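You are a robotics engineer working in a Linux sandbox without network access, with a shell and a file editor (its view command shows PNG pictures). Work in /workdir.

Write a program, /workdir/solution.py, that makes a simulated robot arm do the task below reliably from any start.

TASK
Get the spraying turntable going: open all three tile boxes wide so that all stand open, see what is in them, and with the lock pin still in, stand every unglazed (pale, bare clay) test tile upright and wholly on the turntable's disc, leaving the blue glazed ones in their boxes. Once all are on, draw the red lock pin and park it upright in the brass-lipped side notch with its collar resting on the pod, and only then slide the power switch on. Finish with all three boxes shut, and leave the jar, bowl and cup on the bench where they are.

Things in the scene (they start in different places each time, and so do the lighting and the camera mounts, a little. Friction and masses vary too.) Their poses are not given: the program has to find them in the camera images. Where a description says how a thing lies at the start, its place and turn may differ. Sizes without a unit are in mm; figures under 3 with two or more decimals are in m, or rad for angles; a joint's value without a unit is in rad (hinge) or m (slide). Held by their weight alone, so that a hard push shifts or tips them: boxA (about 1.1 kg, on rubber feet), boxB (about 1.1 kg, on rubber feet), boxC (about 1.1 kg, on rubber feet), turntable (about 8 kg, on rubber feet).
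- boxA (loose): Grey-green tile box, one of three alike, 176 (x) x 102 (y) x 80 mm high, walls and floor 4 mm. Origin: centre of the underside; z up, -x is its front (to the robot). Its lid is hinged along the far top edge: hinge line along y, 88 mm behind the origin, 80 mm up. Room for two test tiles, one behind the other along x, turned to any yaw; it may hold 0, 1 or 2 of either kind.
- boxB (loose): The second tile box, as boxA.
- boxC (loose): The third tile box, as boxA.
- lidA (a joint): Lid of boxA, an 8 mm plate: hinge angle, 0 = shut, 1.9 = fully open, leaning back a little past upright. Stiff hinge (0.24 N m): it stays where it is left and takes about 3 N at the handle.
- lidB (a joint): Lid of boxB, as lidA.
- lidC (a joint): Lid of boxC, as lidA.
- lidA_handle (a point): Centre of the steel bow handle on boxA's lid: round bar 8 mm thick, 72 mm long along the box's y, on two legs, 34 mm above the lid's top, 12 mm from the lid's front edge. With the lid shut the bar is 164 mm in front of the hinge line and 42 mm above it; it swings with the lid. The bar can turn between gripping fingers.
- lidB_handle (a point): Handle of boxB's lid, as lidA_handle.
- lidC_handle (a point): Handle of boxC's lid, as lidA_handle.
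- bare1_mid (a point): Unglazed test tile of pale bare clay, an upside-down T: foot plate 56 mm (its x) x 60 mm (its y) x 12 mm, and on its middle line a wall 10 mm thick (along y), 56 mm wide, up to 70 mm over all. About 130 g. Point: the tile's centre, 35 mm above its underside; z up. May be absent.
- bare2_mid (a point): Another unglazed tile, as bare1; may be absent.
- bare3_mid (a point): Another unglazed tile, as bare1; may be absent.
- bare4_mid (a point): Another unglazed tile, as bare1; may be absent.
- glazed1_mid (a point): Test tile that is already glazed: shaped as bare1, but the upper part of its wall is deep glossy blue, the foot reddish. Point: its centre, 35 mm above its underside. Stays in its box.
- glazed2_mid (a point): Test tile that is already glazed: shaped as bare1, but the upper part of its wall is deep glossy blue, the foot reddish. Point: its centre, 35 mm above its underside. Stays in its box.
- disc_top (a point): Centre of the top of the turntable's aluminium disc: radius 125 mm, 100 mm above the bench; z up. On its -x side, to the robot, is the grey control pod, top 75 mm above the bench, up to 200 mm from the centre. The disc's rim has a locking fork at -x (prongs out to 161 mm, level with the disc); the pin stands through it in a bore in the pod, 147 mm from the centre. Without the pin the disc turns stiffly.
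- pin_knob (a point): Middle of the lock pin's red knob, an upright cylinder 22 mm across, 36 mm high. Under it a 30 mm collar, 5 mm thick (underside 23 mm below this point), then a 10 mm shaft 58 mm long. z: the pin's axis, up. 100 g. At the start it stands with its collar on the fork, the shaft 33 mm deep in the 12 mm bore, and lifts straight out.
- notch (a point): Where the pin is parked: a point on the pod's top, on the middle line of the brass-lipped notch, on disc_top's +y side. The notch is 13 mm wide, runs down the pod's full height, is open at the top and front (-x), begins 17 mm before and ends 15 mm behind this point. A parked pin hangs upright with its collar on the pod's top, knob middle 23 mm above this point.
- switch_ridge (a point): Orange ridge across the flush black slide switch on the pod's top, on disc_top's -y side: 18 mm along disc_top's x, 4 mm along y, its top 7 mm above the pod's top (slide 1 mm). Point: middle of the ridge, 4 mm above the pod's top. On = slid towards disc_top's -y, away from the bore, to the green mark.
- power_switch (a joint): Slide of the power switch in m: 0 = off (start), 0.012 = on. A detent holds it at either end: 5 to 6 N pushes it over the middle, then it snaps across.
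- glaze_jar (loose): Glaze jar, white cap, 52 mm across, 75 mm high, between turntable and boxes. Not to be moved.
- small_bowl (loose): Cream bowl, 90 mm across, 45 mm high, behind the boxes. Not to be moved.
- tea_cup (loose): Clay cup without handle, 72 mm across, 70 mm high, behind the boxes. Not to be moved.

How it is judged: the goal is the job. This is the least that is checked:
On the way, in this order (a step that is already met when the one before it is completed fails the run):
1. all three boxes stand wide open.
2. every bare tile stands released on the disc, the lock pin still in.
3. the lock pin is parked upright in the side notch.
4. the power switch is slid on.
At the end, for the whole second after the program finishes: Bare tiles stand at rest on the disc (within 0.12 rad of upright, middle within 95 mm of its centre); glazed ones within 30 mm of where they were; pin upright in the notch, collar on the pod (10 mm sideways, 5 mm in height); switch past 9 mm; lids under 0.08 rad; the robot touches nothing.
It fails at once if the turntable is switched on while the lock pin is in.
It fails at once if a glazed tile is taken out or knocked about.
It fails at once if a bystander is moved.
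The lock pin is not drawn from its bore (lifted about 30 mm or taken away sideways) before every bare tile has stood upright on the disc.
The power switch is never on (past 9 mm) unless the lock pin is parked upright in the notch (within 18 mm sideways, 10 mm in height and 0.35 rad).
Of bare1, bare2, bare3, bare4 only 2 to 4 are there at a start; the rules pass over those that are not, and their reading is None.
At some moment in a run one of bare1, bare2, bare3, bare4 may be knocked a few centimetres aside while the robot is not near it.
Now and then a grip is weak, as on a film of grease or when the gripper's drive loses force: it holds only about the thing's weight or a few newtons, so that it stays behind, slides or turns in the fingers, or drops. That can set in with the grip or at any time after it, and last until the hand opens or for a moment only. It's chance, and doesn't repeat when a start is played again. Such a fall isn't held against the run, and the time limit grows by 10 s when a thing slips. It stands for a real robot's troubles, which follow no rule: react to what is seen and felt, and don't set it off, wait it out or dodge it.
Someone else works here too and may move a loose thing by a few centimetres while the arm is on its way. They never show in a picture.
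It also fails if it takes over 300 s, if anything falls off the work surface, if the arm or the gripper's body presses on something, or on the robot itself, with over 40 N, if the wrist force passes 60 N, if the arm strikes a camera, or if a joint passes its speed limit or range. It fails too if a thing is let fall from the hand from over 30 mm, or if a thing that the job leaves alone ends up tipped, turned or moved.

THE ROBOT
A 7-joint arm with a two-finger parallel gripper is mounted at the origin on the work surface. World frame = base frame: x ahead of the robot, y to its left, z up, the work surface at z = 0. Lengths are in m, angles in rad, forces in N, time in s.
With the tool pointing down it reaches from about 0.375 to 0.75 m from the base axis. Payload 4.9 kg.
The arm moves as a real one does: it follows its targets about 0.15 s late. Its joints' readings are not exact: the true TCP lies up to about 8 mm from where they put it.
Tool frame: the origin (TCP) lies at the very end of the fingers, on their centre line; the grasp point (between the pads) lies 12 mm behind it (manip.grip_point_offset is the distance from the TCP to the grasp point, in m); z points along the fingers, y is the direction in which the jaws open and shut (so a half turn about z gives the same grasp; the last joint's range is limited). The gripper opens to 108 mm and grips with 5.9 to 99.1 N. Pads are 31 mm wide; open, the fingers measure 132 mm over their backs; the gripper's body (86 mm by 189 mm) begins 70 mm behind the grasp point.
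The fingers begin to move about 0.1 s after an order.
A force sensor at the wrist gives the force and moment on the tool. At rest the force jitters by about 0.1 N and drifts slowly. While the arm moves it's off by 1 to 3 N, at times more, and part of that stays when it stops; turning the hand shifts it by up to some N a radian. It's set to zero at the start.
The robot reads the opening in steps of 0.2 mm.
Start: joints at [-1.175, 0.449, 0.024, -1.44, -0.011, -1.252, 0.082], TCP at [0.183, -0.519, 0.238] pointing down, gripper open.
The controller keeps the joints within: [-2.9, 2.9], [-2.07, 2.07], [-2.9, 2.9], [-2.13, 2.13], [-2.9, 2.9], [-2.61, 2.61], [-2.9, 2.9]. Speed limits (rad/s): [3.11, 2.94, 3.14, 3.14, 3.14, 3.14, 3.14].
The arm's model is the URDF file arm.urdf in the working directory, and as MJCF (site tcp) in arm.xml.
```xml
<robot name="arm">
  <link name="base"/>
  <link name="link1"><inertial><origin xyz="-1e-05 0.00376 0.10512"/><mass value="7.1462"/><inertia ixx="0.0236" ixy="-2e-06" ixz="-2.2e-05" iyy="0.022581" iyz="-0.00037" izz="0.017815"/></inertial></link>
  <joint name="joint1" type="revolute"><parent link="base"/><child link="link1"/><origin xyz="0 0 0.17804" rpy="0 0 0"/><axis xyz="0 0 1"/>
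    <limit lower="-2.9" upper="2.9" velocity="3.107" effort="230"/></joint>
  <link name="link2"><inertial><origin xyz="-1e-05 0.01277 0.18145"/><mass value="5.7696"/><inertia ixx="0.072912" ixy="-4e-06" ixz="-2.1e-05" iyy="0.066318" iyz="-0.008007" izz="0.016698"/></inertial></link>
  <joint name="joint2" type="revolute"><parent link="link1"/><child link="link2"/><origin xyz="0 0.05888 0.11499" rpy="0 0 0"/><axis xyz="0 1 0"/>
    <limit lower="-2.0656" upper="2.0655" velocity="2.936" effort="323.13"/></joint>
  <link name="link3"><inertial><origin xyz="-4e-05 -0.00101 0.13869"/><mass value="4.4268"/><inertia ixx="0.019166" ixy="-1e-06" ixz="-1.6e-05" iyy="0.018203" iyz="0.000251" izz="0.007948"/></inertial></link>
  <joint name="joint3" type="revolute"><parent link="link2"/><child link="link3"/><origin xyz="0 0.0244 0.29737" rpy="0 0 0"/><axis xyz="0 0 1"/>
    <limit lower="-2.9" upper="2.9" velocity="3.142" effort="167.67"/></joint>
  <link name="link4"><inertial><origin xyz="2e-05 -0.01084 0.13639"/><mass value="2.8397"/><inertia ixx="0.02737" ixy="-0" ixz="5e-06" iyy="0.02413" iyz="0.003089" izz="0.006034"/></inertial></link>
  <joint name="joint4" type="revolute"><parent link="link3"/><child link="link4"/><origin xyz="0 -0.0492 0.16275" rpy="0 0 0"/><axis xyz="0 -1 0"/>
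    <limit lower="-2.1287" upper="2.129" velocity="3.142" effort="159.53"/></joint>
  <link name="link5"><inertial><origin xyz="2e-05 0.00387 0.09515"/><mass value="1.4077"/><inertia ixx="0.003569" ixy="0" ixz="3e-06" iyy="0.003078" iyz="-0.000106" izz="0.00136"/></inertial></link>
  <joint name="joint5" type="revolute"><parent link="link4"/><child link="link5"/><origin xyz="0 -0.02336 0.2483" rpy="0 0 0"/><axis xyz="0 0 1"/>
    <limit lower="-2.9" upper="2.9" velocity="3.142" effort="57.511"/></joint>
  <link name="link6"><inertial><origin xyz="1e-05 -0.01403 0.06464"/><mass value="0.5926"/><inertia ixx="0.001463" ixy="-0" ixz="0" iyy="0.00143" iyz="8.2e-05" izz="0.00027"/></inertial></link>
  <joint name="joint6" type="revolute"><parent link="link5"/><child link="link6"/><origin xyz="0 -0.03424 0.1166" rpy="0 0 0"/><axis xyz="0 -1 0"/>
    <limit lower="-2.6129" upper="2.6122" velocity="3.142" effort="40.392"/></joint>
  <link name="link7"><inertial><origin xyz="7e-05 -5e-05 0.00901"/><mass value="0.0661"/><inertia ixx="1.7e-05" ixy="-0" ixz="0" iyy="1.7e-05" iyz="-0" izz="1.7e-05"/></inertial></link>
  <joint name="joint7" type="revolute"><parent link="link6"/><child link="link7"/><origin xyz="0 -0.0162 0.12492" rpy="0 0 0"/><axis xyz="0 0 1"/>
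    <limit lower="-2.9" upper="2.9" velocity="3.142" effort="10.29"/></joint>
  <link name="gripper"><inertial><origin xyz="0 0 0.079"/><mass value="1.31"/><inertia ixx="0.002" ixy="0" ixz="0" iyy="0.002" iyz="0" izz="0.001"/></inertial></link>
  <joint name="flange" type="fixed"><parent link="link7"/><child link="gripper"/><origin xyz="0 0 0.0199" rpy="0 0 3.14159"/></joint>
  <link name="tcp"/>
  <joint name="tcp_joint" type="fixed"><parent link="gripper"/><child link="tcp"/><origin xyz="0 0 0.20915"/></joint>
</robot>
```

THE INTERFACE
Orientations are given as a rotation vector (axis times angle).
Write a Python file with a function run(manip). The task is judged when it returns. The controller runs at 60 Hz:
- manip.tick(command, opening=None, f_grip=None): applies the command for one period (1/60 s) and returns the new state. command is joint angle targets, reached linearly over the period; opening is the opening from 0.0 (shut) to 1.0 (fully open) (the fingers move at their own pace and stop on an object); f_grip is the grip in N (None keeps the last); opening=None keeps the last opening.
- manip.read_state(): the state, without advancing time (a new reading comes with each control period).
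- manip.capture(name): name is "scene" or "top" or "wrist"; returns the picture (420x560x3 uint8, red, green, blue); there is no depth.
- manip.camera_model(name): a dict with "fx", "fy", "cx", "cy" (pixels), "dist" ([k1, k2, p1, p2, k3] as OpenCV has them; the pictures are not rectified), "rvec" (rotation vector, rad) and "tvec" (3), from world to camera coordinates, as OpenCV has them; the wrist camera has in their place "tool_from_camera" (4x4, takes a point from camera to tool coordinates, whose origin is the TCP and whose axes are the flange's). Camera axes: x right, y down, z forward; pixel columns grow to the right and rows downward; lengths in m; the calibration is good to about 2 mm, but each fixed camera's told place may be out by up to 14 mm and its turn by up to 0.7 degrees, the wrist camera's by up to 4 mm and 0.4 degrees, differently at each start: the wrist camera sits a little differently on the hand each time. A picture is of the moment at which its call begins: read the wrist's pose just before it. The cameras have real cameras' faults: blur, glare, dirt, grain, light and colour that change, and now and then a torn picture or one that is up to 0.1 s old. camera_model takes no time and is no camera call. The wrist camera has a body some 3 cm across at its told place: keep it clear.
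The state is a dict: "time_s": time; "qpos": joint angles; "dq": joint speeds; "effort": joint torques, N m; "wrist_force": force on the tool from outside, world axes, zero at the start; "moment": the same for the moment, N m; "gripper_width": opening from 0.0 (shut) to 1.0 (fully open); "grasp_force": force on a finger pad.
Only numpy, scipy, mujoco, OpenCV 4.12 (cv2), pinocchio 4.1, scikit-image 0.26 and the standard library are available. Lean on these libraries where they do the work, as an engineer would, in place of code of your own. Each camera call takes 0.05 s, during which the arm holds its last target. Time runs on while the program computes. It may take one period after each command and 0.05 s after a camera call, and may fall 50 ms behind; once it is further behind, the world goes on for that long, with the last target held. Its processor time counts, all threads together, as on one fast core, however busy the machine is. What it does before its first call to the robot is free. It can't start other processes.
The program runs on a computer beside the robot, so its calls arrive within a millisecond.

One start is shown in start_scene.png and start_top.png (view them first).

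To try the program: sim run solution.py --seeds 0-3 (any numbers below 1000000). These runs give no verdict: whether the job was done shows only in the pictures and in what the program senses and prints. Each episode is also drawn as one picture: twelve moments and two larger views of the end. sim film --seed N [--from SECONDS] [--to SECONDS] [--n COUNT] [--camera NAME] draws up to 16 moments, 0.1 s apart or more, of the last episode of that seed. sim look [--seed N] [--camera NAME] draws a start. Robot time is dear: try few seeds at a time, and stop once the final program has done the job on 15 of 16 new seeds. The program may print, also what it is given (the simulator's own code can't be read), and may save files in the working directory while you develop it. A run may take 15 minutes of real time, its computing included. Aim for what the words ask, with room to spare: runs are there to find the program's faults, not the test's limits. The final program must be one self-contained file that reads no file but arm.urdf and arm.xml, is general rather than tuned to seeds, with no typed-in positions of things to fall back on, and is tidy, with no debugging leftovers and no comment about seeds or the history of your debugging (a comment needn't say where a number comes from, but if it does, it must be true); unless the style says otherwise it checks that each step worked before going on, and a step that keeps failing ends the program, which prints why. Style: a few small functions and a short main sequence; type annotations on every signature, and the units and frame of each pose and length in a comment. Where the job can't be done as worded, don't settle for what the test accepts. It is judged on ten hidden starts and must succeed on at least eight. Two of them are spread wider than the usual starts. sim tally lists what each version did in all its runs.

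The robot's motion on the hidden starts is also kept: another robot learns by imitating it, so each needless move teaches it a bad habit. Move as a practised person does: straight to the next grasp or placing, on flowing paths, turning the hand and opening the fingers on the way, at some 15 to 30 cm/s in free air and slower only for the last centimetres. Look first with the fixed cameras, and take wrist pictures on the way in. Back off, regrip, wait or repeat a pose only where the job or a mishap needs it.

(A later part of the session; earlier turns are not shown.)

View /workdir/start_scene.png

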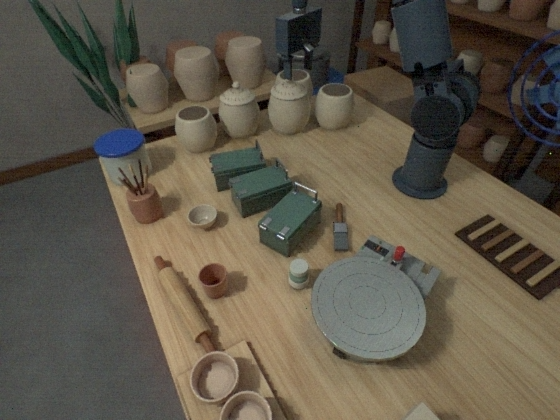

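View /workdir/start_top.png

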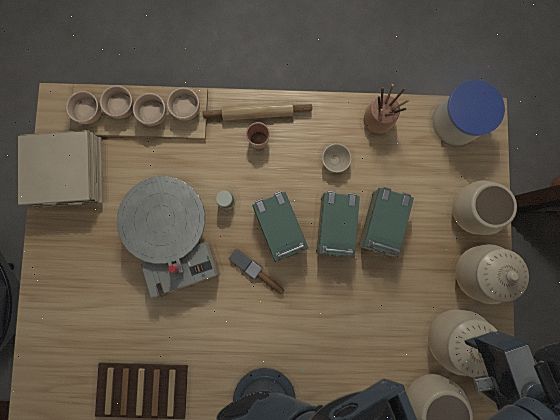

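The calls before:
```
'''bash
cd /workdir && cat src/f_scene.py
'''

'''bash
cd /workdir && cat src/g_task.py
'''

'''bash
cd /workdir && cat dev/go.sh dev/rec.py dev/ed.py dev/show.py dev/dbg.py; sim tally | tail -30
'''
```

```text
# ---------------------------------------------------------------- what is where

@dataclass(eq=False)
class Box:
    pose: Array  # world
    lid: float = 0.0  # rad
    tiles: list[Array] = field(default_factory=list)  # poses of the bare tiles, box frame
    glazed: list[Array] = field(default_factory=list)  # poses of the glazed ones, box frame
    seen_close: bool = False  # by the wrist camera
    seen_inside: bool = False
    slipped: bool = False  # the lid got away, so its angle is only a guess

    def blocks(self) -> list[Block]:
        inside = [block for tile in self.tiles + self.glazed for block in tile_blocks(self.pose @ tile)]
        return box_blocks(self.pose, self.lid) + inside

    def fit(self, view: View, cell: float) -> Array | None:
        """The box's pose as the view has it, searched in steps of `cell` m; None if it is not seen."""
        return track(view, lambda frame: box_model(self.lid, view.eye_in(frame)), self.pose, 0.24, cell, self.lid > 1.3)

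    def opening(self, view: View, frame: Array) -> View:
        """What a view shows of the inside of the box, whose pose in that view is `frame`."""
        return view.through(place(frame, corners((-0.085, -0.048, 0.08), (0.085, 0.048, 0.08))))

    def take_stock(self, view: View, frame: Array, trust: bool) -> None:
        """Note the tiles in the box, whose pose in the view is `frame`. Unless the view has our `trust`, it
        cannot take a bare tile off the list."""
        if view.share_seen(place(frame, patch((-0.06, -0.02), (0.06, 0.02), 0.074, LIGHT, 0.01)[:, :3])) < 0.85:
            return
        found = find_tiles(self.opening(view, frame), frame @ pose((0, 0, FLOOR)), (0.06, 0.02), 2)
        bare = [inverse(frame) @ tile for tile, glazed in found if not glazed]
        if trust or len(bare) >= len(self.tiles):
            self.tiles, self.glazed = bare, [inverse(frame) @ tile for tile, glazed in found if glazed]
            self.seen_inside = True


@dataclass(eq=False)
class Turntable:
    pose: Array  # world
    tiles: list[Array] = field(default_factory=list)  # poses, turntable frame
    pin: Array = field(default_factory=BORE.copy)  # m, turntable frame: underside of the collar
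    seen_close: bool = False

    def blocks(self) -> list[Block]:
        parts = [((-0.125, -0.125, 0), (0.125, 0.125, DISC_TOP - 0.002)), ((-0.2, -0.096, 0), (-0.1, 0.096, POD_TOP)),
                 (self.pin - (0.015, 0.015, 0), self.pin + (0.015, 0.015, KNOB_TOP))]
        return [(self.pose, *part) for part in parts] + [b for tile in self.tiles for b in tile_blocks(self.pose @ tile)]

    def fit(self, view: View, cell: float) -> Array | None:
        """The turntable's pose as the view has it, searched in steps of `cell` m; None if it is not seen."""
        model = turntable_model()
        pod_seen = view.share_seen(place(self.pose, model[model[:, 2] < DISC_TOP, :3])) > 0.4
        if pod_seen:
            return track(view, lambda _: model, self.pose, 0.09, cell, False)
        return track(view, lambda _: model[model[:, 2] >= DISC_TOP], self.pose, 0.0, cell, True)

    def take_stock(self, view: View, frame: Array) -> None:
        """Note where the tiles stand on the disc, whose pose in the view is `frame`."""
        disc = place(frame, circle((0, 0, DISC_TOP), 0.125, 16))
        if self.tiles and view.share_seen(disc) > 0.85:
            found = find_tiles(view.through(np.vstack([disc, disc + (0, 0, 0.07)])), frame @ pose((0, 0, DISC_TOP)),
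                               (0.105, 0.105), len(self.tiles))
            if len(found) == len(self.tiles):
                self.tiles = [inverse(frame) @ tile for tile, _ in found]


def track(view: View, model_at: Callable[[Array], Array], last: Array, turn: float, cell: float,
          level: bool) -> Array | None:
    """The pose of a thing last seen at `last`, or None. Unless it clearly fits better up to 6 cm away and
    turned by up to `turn`, searched in steps of `cell` m, it is taken to be still there."""
    level = level or view.eye[2] > 1
    turns = np.linspace(-turn, turn, 1 + 2 * round(turn / 0.05))
    moved, _ = search(view, model_at(last)[::2], last, (0.06, 0.06), turns, cell)[0]
    found, agree = refine(view, model_at(moved), moved, level)
    if apart(found, last) > 0.003 and view.eye[2] < 1:
        still, agree_still = refine(view, model_at(last), last, level)
        if agree_still > agree - 0.08:
            found, agree = still, agree_still
    return found if agree > 0.35 and abs(found[2, 3]) < 0.02 else None


def find_tiles(view: View, ground: Array, span: Vector, count: int, least: float = 0.5) -> list[tuple[Array, bool]]:
    """Up to `count` upright tiles within +-`span` (m) of the pose `ground` that score over `least`: their poses,
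    and whether they are glazed."""
    found = []
    for tile, score in search(view, tile_model(), ground, span, np.arange(15) * np.pi / 15, 0.0025, count, 0.055):
        if score > least:
            tile, _ = refine(view, tile_model(view.eye_in(tile)), tile, height_known=True, reaches=(4, 3, 2))
            crest = view.colours_at(place(tile, np.linspace((-0.024, 0, 0.07), (0.024, 0, 0.07), 17)))
            blueness = np.ma.median(np.ma.masked_invalid(crest @ (-0.5, -0.5, 1)))
            found.append((tile, bool(blueness > 0.2)))
    return found


def offset_seen(view: View, model: Array, expected: Array) -> float:
    """How far (m) from the pose `expected` the view shows a small thing; infinite if it is nowhere near."""
    found, score = search(view, model, expected, (0.016, 0.016), [0], 0.001)[0]
    return apart(found, expected) if score > 0.35 else np.inf


def lid_angle(view: View, box: Array, low: float, high: float) -> float:
    """The angle between `low` and `high` at which the lid of the box with the pose `box` best fits the view."""
    eye = view.eye_in(box)
    while high - low > 0.02:
        angles = np.linspace(low, high, 9)
        reach = int(np.clip((high - low) * 20, 1, 12))
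        steps = (edge_profiles(view, lid_model(angle, eye), box, reach)[2] for angle in angles)
        taper = np.hanning(4 * reach + 3)[1:-1]
        best = np.argmax([np.fmin(np.nan_to_num(step) * taper, 1.5 * taper).max(axis=1).mean() for step in steps])
        low, high = angles[max(best - 1, 0)], angles[min(best + 1, 8)]
    return (low + high) / 2


class Scene:
    """The boxes, from the robot's right to its left, and the turntable."""

    def __init__(self, view: View) -> None:
        """Find them anywhere within the arm's reach in the top camera's view."""
        bench, span, turns = pose((0.53, 0, 0)), (0.27, 0.62), np.arange(-1.6, 1.6, 0.12)
        lids = search(view, patch((-0.088, -0.051), (0.088, 0.051), 0.088, GREEN, 0.02), bench, span, turns, 0.006, 3, 0.09)
        table = search(view, turntable_model(0.03), bench, span, turns, 0.006)
        self.boxes = [Box(lid if lid[:2, 0] @ lid[:2, 3] > 0 else nudged(lid, (0, 0, 0), np.pi)) for lid, _ in lids]
        self.boxes.sort(key=lambda box: np.arctan2(box.pose[1, 3], box.pose[0, 3]))
        self.table = Turntable(table[0][0])
        for thing in self.things():
            thing.pose = thing.fit(view, 0.003)
        if min(score for _, score in lids + table) < 0.5 or any(thing.pose is None for thing in self.things()):
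            raise Mishap("the top camera does not show three boxes and the turntable")

    def things(self) -> list[Box | Turntable]:
        return [*self.boxes, self.table]

    def blocks(self) -> list[Block]:
        return [block for thing in self.things() for block in thing.blocks()]

    def obstacles(self) -> list[Block]:
        """What to keep clear of on the way: the things, and whatever low clutter stands on the bench."""
        return self.blocks() + [(np.eye(4), (-1, -1, -0.1), (1, 1, 0.08))]

    def sight(self, view: View, thing: Box | Turntable) -> bool:
        """Update a thing's pose from a wrist view. The first such fix also shows how far off the top camera
        is, which is passed on to the things that only the top camera has seen."""
        found = thing.fit(view, 0.0025)
        if found is None:
            return False
        if not thing.seen_close:
            for other in self.things():
                if other is not thing and not other.seen_close:
                    other.pose = nudged(other.pose, found[:3, 3] - thing.pose[:3, 3])
        thing.pose, thing.seen_close = found, True
        return True

    def survey(self, view: View, things: Iterable[Box | Turntable]) -> None:
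        """Take stock of the tiles in or on `things`, as far as the top camera's view shows them."""
        for thing in things:
            if view.share_seen(place(thing.pose, circle((0, 0, 0.08), 0.04, 8))) > 0.5:
                frame = thing.fit(view, 0.004)
                if frame is not None and isinstance(thing, Box):
                    thing.take_stock(view, frame, trust=False)
                elif frame is not None:
                    thing.take_stock(view, frame)


def approach(robot: Robot, scene: Scene, goal: Callable[[], Array], sight: Callable[[View], bool], standoff: float,
             rough: bool = False, tolerance: float = 0.005) -> None:
    """Bring the tool to `standoff` m short of the pose `goal()`, which `sight` updates from wrist views taken
    on the way in, until a view confirms it. A `rough` goal gets an early view as well."""
    robot.travel(backed(goal(), standoff + 0.025), scene.obstacles())
    if rough:
        sight(robot.look())
    for _ in range(6):
        expected = goal()
        robot.move(backed(expected, standoff), NEAR)
        if sight(robot.look()) and apart(goal(), expected) < tolerance:
            return
        robot.wait(0.1)
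    raise Mishap("the wrist camera gives no steady fix")
```

```text
# ---------------------------------------------------------------- lids

WIDE = 1.875  # rad, just short of the lid's stop
BAR_DEPTH = 0.016  # m from the fingertips up to the gripped bar


def handle_grasp(box: Array, angle: float) -> Array:
    """Tool pose on the handle of the box with the pose `box`, its lid at `angle`. Where the open lid's handle
    is beyond the upright tool's reach, the tool leans more and more as the lid opens."""
    bar, far = (place(box @ lid_frame(a), BAR) for a in (angle, WIDE))
    lean = np.arcsin(np.clip((np.hypot(*far[:2]) - 0.74) / 0.32, 0, 0.5)) * angle / WIDE
    tool = box @ pose(spin=(0, -lean, 0)) @ pointing_down((0, 0, 0), np.pi / 2)
    return backed(nudged(tool, bar - tool[:3, 3]), -BAR_DEPTH)


def take_handle(robot: Robot, scene: Scene, box: Box) -> None:
    def sight(view: View) -> bool:
        if box.slipped:
            box.lid, box.slipped = lid_angle(view, box.pose, max(box.lid - 0.4, 0), min(box.lid + 0.2, 1.9)), False
        seen = scene.sight(view, box)
        if seen and box.lid > 1.3:
            box.lid = lid_angle(view, box.pose, box.lid - 0.1, min(box.lid + 0.1, 1.91))
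        return seen

    raised = box.lid > 0.5  # then one finger has to pass between the bar and the lid
    robot.gap = 0.021 if raised else 0.032
    approach(robot, scene, lambda: handle_grasp(box.pose, box.lid), sight, 0.055 if raised else 0.04,
             rough=box.slipped or not box.seen_close)
    descend(robot, handle_grasp(box.pose, box.lid))
    robot.grip(0.008, 12)


def swing_lid(robot: Robot, box: Box, end: float) -> None:
    """Lead the gripped handle to the lid angle `end`, yielding along the lid and slowing down under load."""
    angle, box.slipped = box.lid, True
    while angle != end:
        lid = box.pose @ lid_frame(box.lid)
        outward = lid[:3, :3] @ BAR / np.linalg.norm(BAR)
        robot.soft = np.outer(outward, outward) + np.outer(lid[:3, 1], lid[:3, 1])
        step = 1.15 * PERIOD * np.clip(2.4 - abs(robot.force() @ outward) / 5, 0.2, 1)
        angle = end if abs(end - angle) < step else angle + np.sign(end - angle) * step
        robot.aim = to_aim(handle_grasp(box.pose, angle))
        robot.tick()
        box.lid = angle_at_hand(robot, box)
    box.slipped = False


def angle_at_hand(robot: Robot, box: Box) -> float:
    """The lid angle that goes with where the tool is."""
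    x, _, z = place(inverse(box.pose) @ robot.tool(), (0, 0, -BAR_DEPTH)) - HINGE
    return float(np.clip(np.arctan2(z, -x) - np.arctan2(BAR[2], -BAR[0]), 0, 1.9))


def open_box(robot: Robot, scene: Scene, box: Box) -> None:
    take_handle(robot, scene, box)
    swing_lid(robot, box, WIDE)
    robot.wait(0.4)
    box.lid = angle_at_hand(robot, box)
    last = box is scene.boxes[-1]
    robot.release(0.02, (lambda: scene.survey(robot.look_from_top(), scene.boxes[:-1])) if last else None)
    robot.move(backed(from_aim(robot.aim), 0.06), 0.2)
    if box.lid < WIDE - 0.1:
        raise Mishap("the lid is not wide open")


def shut_box(robot: Robot, scene: Scene, box: Box) -> None:
    take_handle(robot, scene, box)
    swing_lid(robot, box, 0.07)
    robot.soft = np.zeros((3, 3))
    beyond = nudged(handle_grasp(box.pose, 0), (0, 0, -0.025))
    robot.move(handle_grasp(box.pose, 0.03), CREEP * 1.5)
    felt = robot.move(beyond, 0.018, until=lambda: robot.force()[2] > 7)
    box.lid = 0.0 if felt else angle_at_hand(robot, box)
    robot.release(0.022)
    robot.rise(0.05)
    if not felt:
        raise Mishap("the lid did not come to its stop")


# ---------------------------------------------------------------- tiles

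UP = np.array([0.0, 0.0, 1.0])


@dataclass
class Grasp:
    tool: Array  # tool pose in the tile's frame before the fingers close
    hold: Array  # the same once the pads have turned the tile square to them
    gap: float  # m between the open pads
    thickness: float  # m between the closed pads
    tip: float  # rad by which closing tips the tile about its x


def grasp_table() -> tuple[Array, Array, Array]:
    """Ways to take a tile by its wall, as rows of (twist, tip, tilt, depth, side, gap, cost), with the tool
    poses (tile frame) before and after closing. Tilt is about the line of the jaws and leaves the tile as it
    is; twist and tip, which keep the hand clear of an open lid, are taken up by the tile as the pads close."""
    degrees = np.radians
    faces = itertools.product(degrees(range(-30, 31, 10)), degrees([0, -8, 8, -16, 16, -20, 20, -24, 24]),
                              degrees(range(-36, 37, 6)), (0.032, 0.019), (0, np.pi))
    ends = itertools.product([0], [0], degrees(range(-18, 19, 6)), [0.019], (-np.pi / 2, np.pi / 2))
    rows = np.array([*faces, *ends])
    twist, tip, tilt, depth, side = rows.T
    endwise = np.abs(side) == np.pi / 2
    gap = np.where(endwise, 0.062, np.where(np.abs(twist) + np.abs(tip) > 0.3, 0.040, 0.032))
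    cost = (twist / 0.4) ** 2 + (tip / 0.2) ** 2 + (tilt / 0.55) ** 2 + 40 * (0.032 - depth) + 6 * endwise
    square = Rotation.from_euler("ZY", np.c_[side, tilt]) * Rotation.from_euler("x", np.pi)
    poses = np.tile(np.eye(4), (2, len(rows), 1, 1))
    for tools, turn in zip(poses, (Rotation.from_euler("ZX", np.c_[twist, tip]) * square, square)):
        tools[:, :3, :3] = turn.as_matrix()
        tools[:, :3, 3] = np.outer(WALL[1][2] - depth + 0.0115, UP) + 0.0115 * tools[:, :3, 2]
    return np.c_[rows, gap, cost], *poses


GRASPS, BEFORE, AFTER = grasp_table()


def plan_grasp(robot: Robot, scene: Scene, tile: Array, tried: list[Array]) -> Grasp:
    """The plainest grasp on the tile with the pose `tile` that is clear and within reach, unlike the tool poses
    already `tried`."""
    tools, fixed = tile @ BEFORE, [block for block in scene.blocks() if apart(block[0], tile) < 0.3]
    bearing = np.arctan2(tile[1, 3], tile[0, 3])
    turn = wrap(np.arctan2(tools[:, 1, 0], tools[:, 0, 0]) - bearing)
    now = robot.aim[3] - np.arctan2(robot.aim[1], robot.aim[0])
    cost = GRASPS[:, 6] + 0.1 * np.abs(turn - now) + 0.15 * turn ** 2 + 6 * np.maximum(tools[:, 2, 0] * -1, 0)
    for failed in tried:
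        cost += 5 * (np.einsum("nij,ij->n", tools[:, :3, :3], failed[:3, :3]) > 2.9)
    order = np.argsort(cost)
    order = order[reachable(tools[order])]
    lids = [(box.pose @ lid_frame(box.lid), *LID) for box in scene.boxes if apart(box.pose, tile) < 0.1]
    for margin in 0.005, 0.002, 0.0:
        left = order[clear(tools[order], hand_blocks(0, margin)[:1], lids)] if lids else order
        for batch in np.split(left, range(40, min(len(left), 600), 40)):
            fits = np.zeros(len(batch), bool)
            for gap in set(GRASPS[batch, 5]):
                same = GRASPS[batch, 5] == gap
                fits[same] = clear(tools[batch[same]], hand_blocks(gap, margin), fixed)
            for i in batch[fits]:
                if robot.arm.can_follow([backed(tools[i], 0.07), tools[i]], robot.joints):
                    gap = GRASPS[i, 5]
                    return Grasp(BEFORE[i], AFTER[i], gap, 0.056 if gap > 0.056 else 0.010, GRASPS[i, 1])
    raise Mishap("there is no room to grasp the tile")


def plan_spot(robot: Robot, scene: Scene, grasp: Grasp) -> Array:
    """A free place on the disc for the tile in the hand: its pose in the turntable's frame."""
    table = scene.table
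    lattice = sorted(itertools.product(np.linspace(-0.07, 0.07, 15), repeat=2), key=lambda xy: np.hypot(*xy))
    places = [(0.035, 0.035), (-0.035, 0.035), (0.035, -0.035), (-0.035, -0.035)]
    places += [xy for xy in lattice if np.hypot(*xy) < 0.072]
    bearing = np.arctan2(table.pose[1, 3], table.pose[0, 3]) - np.arctan2(robot.aim[1], robot.aim[0])
    carried_yaw = yaw_of(from_aim(robot.aim) @ inverse(grasp.hold)) + bearing - yaw_of(table.pose)
    carried = hand_blocks(grasp.thickness + 0.016, 0.004) + tile_blocks(inverse(grasp.hold) @ pose((0, 0, 0.004)), 0.004)
    for yaw in sorted(np.arange(4) * np.pi / 2, key=lambda yaw: abs(wrap(yaw - carried_yaw))):
        spots = np.array([pose((x, y, DISC_TOP), (0, 0, yaw)) for x, y in places])
        for batch in spots[:4], spots[4:]:
            tools = table.pose @ batch @ grasp.hold
            for i in np.flatnonzero(reachable(tools) & clear(tools, carried, table.blocks())):
                if robot.arm.can_follow([nudged(tools[i], (0, 0, 0.1)), tools[i]], robot.joints):
                    return batch[i]
    raise Mishap("there is no free place on the disc")


def descend(robot: Robot, goal: Array) -> None:
    """Slide the open fingers along their own axis to the tool pose `goal`, stopping if they meet something."""
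    distance = (goal[:3, 3] - robot.aim[:3]) @ goal[:3, 2]
    path = [robot.aim, to_aim(backed(goal, 0.8 * distance)), to_aim(goal)]
    robot.follow(np.array(path), 0.08)


def pick_tile(robot: Robot, scene: Scene, holder: Box | Turntable, index: int, tried: list[Array]) -> Grasp:
    """Lift a tile out of its box or off the disc."""
    grasp = plan_grasp(robot, scene, holder.pose @ holder.tiles[index], tried)

    def sight(view: View) -> bool:
        nonlocal grasp
        scene.sight(view, holder)
        expected = holder.pose @ holder.tiles[index]
        inside = holder.opening(view, holder.pose) if isinstance(holder, Box) else view
        ground = nudged(holder.pose, expected[:3, 3] - holder.pose[:3, 3])
        for tile, glazed in find_tiles(inside, ground, (0.04, 0.04), 1, 0.38):
            if not glazed:
                turn = wrap(yaw_of(tile) - yaw_of(expected), np.pi)
                tile = nudged(expected, tile[:3, 3] - expected[:3, 3], turn)
                holder.tiles[index] = inverse(holder.pose) @ tile
                if abs(turn) > 0.15 or not clear(tile @ grasp.tool[None], hand_blocks(grasp.gap, 0), scene.blocks())[0]:
                    grasp = plan_grasp(robot, scene, tile, tried)
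                    robot.gap = grasp.gap
                return abs(turn) < 0.15
        return False

    robot.gap = grasp.gap
    approach(robot, scene, lambda: holder.pose @ holder.tiles[index] @ grasp.tool, sight, 0.055)
    tile = holder.pose @ holder.tiles[index]
    tried.append(tile @ grasp.tool)
    descend(robot, tile @ grasp.tool)
    on_disc = holder is scene.table
    robot.grip(grasp.thickness, 9, None if on_disc else lambda: scene.survey(robot.look_from_top(), [scene.table]))
    holder.tiles.pop(index)
    foot_swing = -0.05 * np.sin(grasp.tip) * tile[:3, 1]
    robot.move(nudged(tile @ grasp.tool, foot_swing + (0, 0, 0.012)), NEAR)
    robot.squeeze = 22
    robot.rise(0.07 if on_disc else 0.085)
    return grasp


def set_down(robot: Robot, scene: Scene, grasp: Grasp) -> None:
    """Stand the tile in the hand on the disc."""
    table, spot = scene.table, plan_spot(robot, scene, grasp)
    load = tile_blocks(inverse(grasp.hold), 0.008)
    height = 0.055 if table.tiles else 0.035
    above = nudged(table.pose @ spot @ grasp.hold, (0, 0, height + 0.02))
    robot.travel(above, scene.obstacles(), load, UP)
    robot.rise(-0.02, NEAR)
    view = robot.look()
    view.hide(place(robot.tool() @ inverse(grasp.hold), corners(FOOT[0], (0.028, 0.03, 0.04))))
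    scene.sight(view, table)
    goal = table.pose @ spot @ grasp.hold
    robot.move(nudged(goal, (0, 0, 0.6 * height)), NEAR)
    robot.squeeze = 12
    robot.move(nudged(goal, (0, 0, 0.012)), NEAR)
    robot.move(nudged(goal, (0, 0, -0.012)), CREEP, until=lambda: robot.touching(UP, 4))
    table.tiles.append(spot)
    robot.release(grasp.thickness + 0.016, lambda: scene.survey(robot.look_from_top(), scene.boxes))
    robot.rise(0.05)


def look_inside(robot: Robot, scene: Scene, box: Box) -> None:
    """Take stock of an open box with the wrist camera."""
    robot.travel(box.pose @ pointing_down((0.0, 0, 0.235), np.pi / 2), scene.obstacles())
    for _ in range(3):
        view = robot.look()
        if scene.sight(view, box):
            box.take_stock(view, box.pose, trust=True)
        if box.seen_inside:
            return
        robot.wait(0.2)
    raise Mishap("the wrist camera does not show the inside of the box")


def load_next_tile(robot: Robot, scene: Scene, tried: list[Array]) -> bool:
    """Move one tile that is in a box, or has been knocked towards the disc's rim; False if there is none."""
    for box in reversed(scene.boxes):
        if not box.seen_inside:
            look_inside(robot, scene, box)
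        if box.tiles:
            front = int(np.argmin([tile[0, 3] for tile in box.tiles]))
            try:
                grasp = pick_tile(robot, scene, box, front, tried)
            except Mishap:
                box.seen_inside = False
                raise
            set_down(robot, scene, grasp)
            return True
    for index, tile in enumerate(scene.table.tiles):
        if np.hypot(*tile[:2, 3]) > 0.078:
            set_down(robot, scene, pick_tile(robot, scene, scene.table, index, tried))
            return True
    return False


# ---------------------------------------------------------------- pin and switch

def pin_grasp(table: Turntable, collar: Array) -> Array:
    """Tool pose on the knob of the pin whose collar's underside is at `collar` (m, turntable frame)."""
    return table.pose @ pointing_down(collar + (0, 0, 0.011), 0)


def park_pin(robot: Robot, scene: Scene) -> None:
    table = scene.table
    robot.gap = 0.034
    approach(robot, scene, lambda: pin_grasp(table, BORE), lambda view: scene.sight(view, table), 0.05, rough=True)
    descend(robot, pin_grasp(table, BORE))
    robot.grip(0.022, 20)
    robot.soft = np.diag([1.0, 1.0, 0.0])
    robot.rise(0.035, 0.08)
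    robot.stiffen()
    robot.rise(0.035, 0.15)
    robot.travel(pin_grasp(table, NOTCH + (0, 0, 0.085)), [(table.pose, (-0.2, -0.1, 0), (0, 0.1, 0.1))])
    for aside in 0, 0.0015, -0.0015, 0.003, -0.003:
        robot.move(pin_grasp(table, NOTCH + (0, aside, 0.066)), NEAR)
        blocked = lambda: robot.touching(UP, 5)
        robot.squeeze = 12
        heights = 0.066, 0.054, 0.008, -0.008  # m of the collar above the pod; the shaft enters at 0.058
        path = [to_aim(pin_grasp(table, NOTCH + (0, aside, height))) for height in heights]
        if not robot.follow(np.array(path), np.array([0.03, 0.07, 0.016]), until=blocked):
            break
        if (inverse(pin_grasp(table, NOTCH)) @ robot.tool())[2, 3] > -0.04:
            break
        robot.rise(0.006, NEAR)
    else:
        raise Mishap("the pin does not enter the notch")
    table.pin = NOTCH
    robot.release(0.034)
    robot.rise(0.045)


def switch_on(robot: Robot, scene: Scene) -> None:
    """Push the ridge across with the back of a shut finger."""
    table = scene.table

    def beside_ridge(travel: float, height: float) -> Array:
        """Tool pose that has moved the switch by `travel` m, the fingertips `height` m above the pod."""
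        return table.pose @ pointing_down((RIDGE[0], RIDGE[1] + 0.013 - travel, POD_TOP + height), 0)

    def sight(view: View) -> bool:
        return scene.sight(view, table) and offset_seen(view, knob_model(), table.pose @ pose(NOTCH)) < 0.01

    robot.gap = 0.0
    approach(robot, scene, lambda: beside_ridge(-0.004, 0.0), sight, 0.055, tolerance=0.0025)
    height = 0.0035
    robot.move(beside_ridge(-0.004, 0.012), NEAR)
    if robot.move(beside_ridge(-0.004, height), CREEP, until=lambda: robot.touching(UP, 4), linger=0.2):
        height = (inverse(table.pose) @ robot.tool())[2, 3] - POD_TOP + 0.002
        robot.move(beside_ridge(-0.004, height), CREEP)
    robot.rest_force = robot.recent_force
    robot.move(beside_ridge(THROW - 0.001, height), CREEP, until=lambda: robot.force() @ table.pose[:3, 1] > 12, linger=0.25)
    robot.move(beside_ridge(THROW - 0.008, 0.085), 0.16)
    for _ in range(2):
        view = robot.look()
        ridge = patch((-0.009, -0.002), (0.009, 0.002), 0, WARM / 2, 0.003)
        if scene.sight(view, table) and offset_seen(view, ridge, table.pose @ pose(RIDGE - (0, THROW, 0))) < 0.0028:
            return
    raise Mishap("the switch is not on")


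# ---------------------------------------------------------------- the job

def attempt(robot: Robot, name: str, step: Callable[[], Any]) -> Any:
    """Do a step; after a mishap let go, draw back and try it again."""
    for _ in range(TRIES):
        try:
            return step()
        except Mishap as mishap:
            reason = f"{name}: {mishap}"
            print(f"{robot.state['time_s']:.1f} s, {reason}")
            robot.wary = False
            robot.release(max(robot.opening() + 0.012, 0.02))
            robot.move(backed(from_aim(robot.aim), 0.04), NEAR)
            robot.wary = True
    raise StepFailed(reason)


def run(manip: Any) -> None:
    cv2.setNumThreads(1)
    robot = Robot(manip)
    try:
        attempt(robot, "calibrating", robot.find_own_fingers)
        scene = attempt(robot, "finding the things", lambda: Scene(robot.look_from_top()))
        for box in scene.boxes:
            attempt(robot, "opening a box", partial(open_box, robot, scene, box))
        while attempt(robot, "loading a tile", partial(load_next_tile, robot, scene, [])):
            pass
        attempt(robot, "parking the pin", partial(park_pin, robot, scene))
        attempt(robot, "switching on", partial(switch_on, robot, scene))
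        for box in reversed(scene.boxes):
            attempt(robot, "shutting a box", partial(shut_box, robot, scene, box))
        robot.wait(0.5)
        print(f"Done: {len(scene.table.tiles)} tiles are on the disc.")
    except StepFailed as failure:
        print(f"Stopped, because a step keeps failing. {failure}")
```

```text
#!/bin/bash
cd /workdir; cat src/*.py > solution.py; cat solution.py $EXTRA dev/rec.py > dev/recorded.py
sim run dev/recorded.py --seeds $1 > dev/last.log 2>&1
python3 - <<'P'
import re,os
t=open('/workdir/dev/last.log').read()
for blk in re.split(r'(?m)^(?=seed \d+:)',t):
    a=re.match(r'seed (\d+):',blk);k=re.search(r'KEY (\d+)',blk)
    if a and k: os.replace(f'/workdir/data/run_{k[1]}.pkl',f'/workdir/data/r{a[1]}.pkl')
print(re.sub(r'\s+KEY \d+','',t).replace('  peaks (forces smoothed over 0.04 s; joint_speed as a share of its limit):','  peaks').replace('  printed:\n',''))
P


# ======== development recorder
import pickle as _pk, time as _tm, traceback as _tb, os as _os
_run=run; _LOG=dict(ticks=[],pics=[],ev=[]); _M=[None]; _ST=[]
def _now(): return _M[0].last['time_s']
class _Proxy:
    def __init__(s,m): s.m=m;s.last=m.read_state()
    def __getattr__(s,k): return getattr(s.m,k)
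    def tick(s,q,o=None,f=None):
        s.last=s.m.tick(q,o,f);_LOG['ticks'].append((np.array(q),o,f,s.last,'/'.join(_ST)));return s.last
    def capture(s,n):
        st=s.m.read_state();im=s.m.capture(n);_LOG['pics'].append(dict(name=n,st=st,img=im,mod=s.m.camera_model(n),tag='/'.join(_ST),fits=[]));return im
def _x(T): return '(%.1f %.1f %.1f %.1f)'%(*(T[:3,3]*1e3),np.degrees(yaw_of(T)))
def _ev(t): _LOG['ev'].append('%6.2f %s'%(_now(),t))
def _stage(name,show=None):
    f=globals()[name]
    def g(*a,**k):
        _ST.append(name);t=_tm.process_time()
        try: r=f(*a,**k)
        except Mishap as e: _ev('MISHAP in %s: %s'%('/'.join(_ST),e));raise
        finally: _ST.pop()
        if show: _ev('%s -> %s [%.0f ms]'%(name,show(r,*a),(_tm.process_time()-t)*1e3))
        return r
    globals()[name]=g
def _gr(r,robot,scene,tile,*a):
    i=np.flatnonzero(np.abs(BEFORE-r.tool).sum((1,2))<1e-9)
    return 'tile %s %s'%(_x(tile),np.r_[np.degrees(GRASPS[i[0],[0,1,2,4]]),GRASPS[i[0],[3,5]]*1e3].round().tolist() if len(i) else '')
for _n in 'open_box shut_box take_handle swing_lid pick_tile set_down look_inside park_pin switch_on approach descend recover find_lost_tile draw_pin seat_pin'.split():
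    if _n in globals(): _stage(_n)
_stage('offset_seen',lambda r,*a:'%.4f %s'%(r,_SC[0]));_stage('plan_grasp',_gr);_stage('plan_spot',lambda r,*a:_x(r));_stage('lid_angle',lambda r,*a:'%.3f'%r)
_stage('find_tiles',lambda r,v,g,*a:' '.join(_x(inverse(g)@t[0])+('G' if t[1] else 'b') for t in r))
_search,_refine=search,refine;_SC=[0]
def search(*a,**k):
    r=_search(*a,**k);_SC[0]=[round(x[1],2) for x in r];return r
def refine(view,model,frame,*a,**k):
    r=_refine(view,model,frame,*a,**k);p=_LOG['pics'][-1];p['matrix']=view.matrix;p['eye']=view.eye;p['fits'].append((model,frame,r[0],r[1],_SC[0],_ST[-1] if _ST else ''))
    _ev('   pic%d %s fit n=%d %s score %s agree %.2f'%(len(_LOG['pics'])-1,p['name'],len(model),_x(r[0]),_SC[0],r[1]));return r
def run(manip):
    _M[0]=m=_Proxy(manip)
    try: _run(m)
    except Exception: print(_tb.format_exc());_ev(_tb.format_exc())
    finally:
        try:
            for c in('top','scene'): m.capture(c)
        except Exception: pass
        k='%.5f_%.5f'%tuple(_LOG['pics'][0]['mod']['tool_from_camera'][:2,3]*100);k=str(_tm.time_ns())
        _pk.dump(_LOG,open('/workdir/data/run_%s.pkl'%k,'wb'));print('KEY',k)
import glob
def sub(a,b,n=1):
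    hits=[f for f in glob.glob('/workdir/src/*.py') if a in open(f).read()]
    assert len(hits)==1,(hits,a)
    s=open(hits[0]).read();assert n==0 or s.count(a)==n,(s.count(a),a);open(hits[0],'w').write(s.replace(a,b))
def between(a,b,new):
    hits=[f for f in glob.glob('/workdir/src/*.py') if a in open(f).read()];assert len(hits)==1,(hits,a)
    s=open(hits[0]).read();i=s.index(a);j=s.index(b,i) if b else len(s);open(hits[0],'w').write(s[:i]+new+s[j:])
from dbg import *
import base
L=pickle.load(open(f'/workdir/data/r{sys.argv[1]}.pkl','rb'));cmd=sys.argv[2]
if cmd=='ev':
    a,b=(float(x) for x in sys.argv[3:5]) if len(sys.argv)>3 else (0,999)
    print('\n'.join(e for e in L['ev'] if a<=float(e[:6])<=b))
if cmd=='tk':
    a,b,n=float(sys.argv[3]),float(sys.argv[4]),int(sys.argv[5])
    for q,o,f,st,tag in [t for t in L['ticks'] if a<=t[3]['time_s']<=b][::n]:
        print('%.2f'%st['time_s'],(base.fk(q)[:3,3]*1e3).round(1),(base.fk(st['qpos'])[:3,3]*1e3).round(1),'F',st['wrist_force'].round(1),'w%.1f/%.0f g%.1f'%(st['gripper_width']*108,o*108,st['grasp_force']),tag)
if cmd=='pics':
    idx=[int(x) for x in sys.argv[3].split(',')] if len(sys.argv)>3 else [i for i,p in enumerate(L['pics']) if p['name']=='wrist'];ims=[];k=float(sys.argv[4]) if len(sys.argv)>4 else 1
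    for i in idx:
        p=L['pics'][i];im=cv2.undistort(p['img'],lens(p['mod']),p['mod']['dist']);im=cv2.resize(((im[...,::-1]/255.)**.8*255).astype('u1'),None,fx=k,fy=k,interpolation=cv2.INTER_CUBIC)
        for model,f0,T,q,sc,tag in p['fits']:
            r=(model[:,:3]@T[:3,:3].T+T[:3,3])@p['matrix'][:,:3].T+p['matrix'][:,3]
            for u in r[:,:2]/r[:,2:]:
                if abs(u).max()<3000: cv2.circle(im,tuple(np.rint(((u+.5)*k-.5)*16).astype(int).tolist()),12,(0,255,255) if q>.45 else (0,0,255),-1,cv2.LINE_AA,4)
        if len(sys.argv)<4: im=im[:int(330*k)]
        cv2.putText(im,'%d %.1f %s'%(i,p['st']['time_s'],p['tag']),(4,im.shape[0]-6),0,.5,(255,255,0),1);ims.append(im)
    cv2.imwrite('/workdir/pics/a.png',mosaic(ims,min(len(ims),4 if k<1.5 else 2)))
if cmd=='sum':
    import itertools
    for tag,g in itertools.groupby(L['ticks'],lambda t:t[4]):
        g=list(g);F=np.array([t[3]['wrist_force'] for t in g]);print('%6.2f-%6.2f %-40s F%5.1f dq%.2f'%(g[0][3]['time_s'],g[-1][3]['time_s'],tag,np.linalg.norm(F,axis=1).max(),max(abs(t[3]['dq']).max() for t in g)))
if cmd=='speed':
    t=np.array([x[3]['time_s'] for x in L['ticks']]);P=np.array([base.fk(x[3]['qpos'])[:3,3] for x in L['ticks']]);v=np.linalg.norm(np.gradient(P,t,axis=0),axis=1)
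    w=np.array([x[3]['gripper_width'] for x in L['ticks']])*.108;F=np.linalg.norm([x[3]['wrist_force'] for x in L['ticks']],axis=1);q7=np.array([np.abs(x[3]['dq']).max() for x in L['ticks']])
    rows=[]
    for t0 in np.arange(0,t[-1],20):
        im=np.full((300,2000,3),255,'u1')
        for y in(0,.1,.2,.3): cv2.line(im,(0,int(290-y*800)),(2000,int(290-y*800)),(220,220,220))
        for k in range(20): cv2.putText(im,'%d'%(t0+k),(k*100,12),0,.4,(0,0,0))
        for p in L['pics']: x=int((p['st']['time_s']-t0)*100);cv2.line(im,(x,20),(x,40),(0,0,255) if p['name']=='wrist' else (255,0,0),2)
        for y,c in((v*800,(0,0,0)),(P[:,2]*800,(0,160,0)),(w*2000,(255,120,0)),(F*5,(0,0,255))): cv2.polylines(im,[np.c_[(t-t0)*100,290-y].astype('i4')],False,c,1,cv2.LINE_AA)
        rows.append(im)
    cv2.imwrite('/workdir/pics/a.png',np.vstack(rows));print('still (<1 cm/s): %.1f s of %.1f; path %.2f m'%((np.diff(t)*(v[1:]<.01)).sum(),t[-1],np.linalg.norm(np.diff(P,axis=0),axis=1).sum()))
import sys,pickle,glob,time,numpy as np,cv2
np.set_printoptions(precision=2,suppress=True,linewidth=200)
def load(parts='abc'):
    import types
    m=types.ModuleType('sol');sys.modules['sol']=m
    exec(compile(''.join(open(f).read() for f in sorted(glob.glob('/workdir/src/*.py')) if f.split('/')[-1][0] in parts),'sol','exec'),m.__dict__);return m
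def lens(m): return np.array([[m['fx'],0,m['cx']],[0,m['fy'],m['cy']],[0,0,1]])
def mkview(S,p):
    im=cv2.undistort(cv2.medianBlur(p['img'],3),lens(p['mod']),p['mod']['dist']);v=S.View(im,lens(p['mod']),p['cam']);v.img=im
    if p['tool'] is not None:
        g=p['gap']
        for sg in(-1,1): v=v.masked(S.place(p['tool'],S.corners((-.017,sg*(g/2-.001),-.09),(.017,sg*(g/2+.013),.001))))
        v=v.masked(S.place(p['tool'],S.corners((-.06,-.2,-.1),(.023,.2,-.078))))
    return v
def canvas(v,k=2): return cv2.resize(((v.img[...,::-1]/255.)**.8*255).astype('u1'),None,fx=k,fy=k,interpolation=cv2.INTER_CUBIC)
def draw(S,im,v,model,T,c=(0,255,255),k=2):
    for p in v.pixels(S.place(T,model[:,:3])):
        if np.abs(p).max()<3000: cv2.circle(im,tuple(np.rint(((p+.5)*k-.5)*16).astype(int).tolist()),14,c,-1,cv2.LINE_AA,4)
    return im
def mosaic(ims,n):
    ims=list(ims)
    while len(ims)%n: ims.append(ims[0]*0)
    return np.vstack([np.hstack(ims[i:i+n]) for i in range(0,len(ims),n)])
def xyzy(T): return [round(float(x),1) for x in np.r_[T[:3,3]*1e3,np.degrees(np.arctan2(T[1,0],T[0,0]))]]
version 1, dev/grab.py: 4 runs, on seeds 0-3; peak wrist force 0 N, highest fall 0 mm, largest shift of a thing to be left alone 0 mm
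version 2, dev/grab.py: 24 runs, on seeds 0-23; peak wrist force 0 N, highest fall 0 mm, largest shift of a thing to be left alone 0 mm
version 3, dev/ex1.py: 1 runs, on seeds 1; peak wrist force 13 N, highest fall 0 mm, largest shift of a thing to be left alone 0 mm
version 4, dev/ex2_body.py: 3 runs, on seeds 0-2; peak wrist force 18 N, highest fall 0 mm, largest shift of a thing to be left alone 2 mm
version 5, dev/ex3.py: 1 runs, on seeds 0; peak wrist force 12 N, highest fall 0 mm, largest shift of a thing to be left alone 0 mm
version 6, dev/recorded.py: 1 runs, on seeds 1; peak wrist force 0 N, highest fall 0 mm, largest shift of a thing to be left alone 0 mm
version 7, dev/recorded.py: 1 runs, on seeds 1; peak wrist force 21 N, highest fall 0 mm, largest shift of a thing to be left alone 0 mm
version 8, dev/recorded.py: 4 runs, on seeds 0-3; peak wrist force 34 N, highest fall 0 mm, largest shift of a thing to be left alone 1 mm
version 9, dev/recorded.py: 8 runs, on seeds 4-11; peak wrist force 25 N, highest fall 2 mm, largest shift of a thing to be left alone 1 mm
The program as it stands hasn't run.
```

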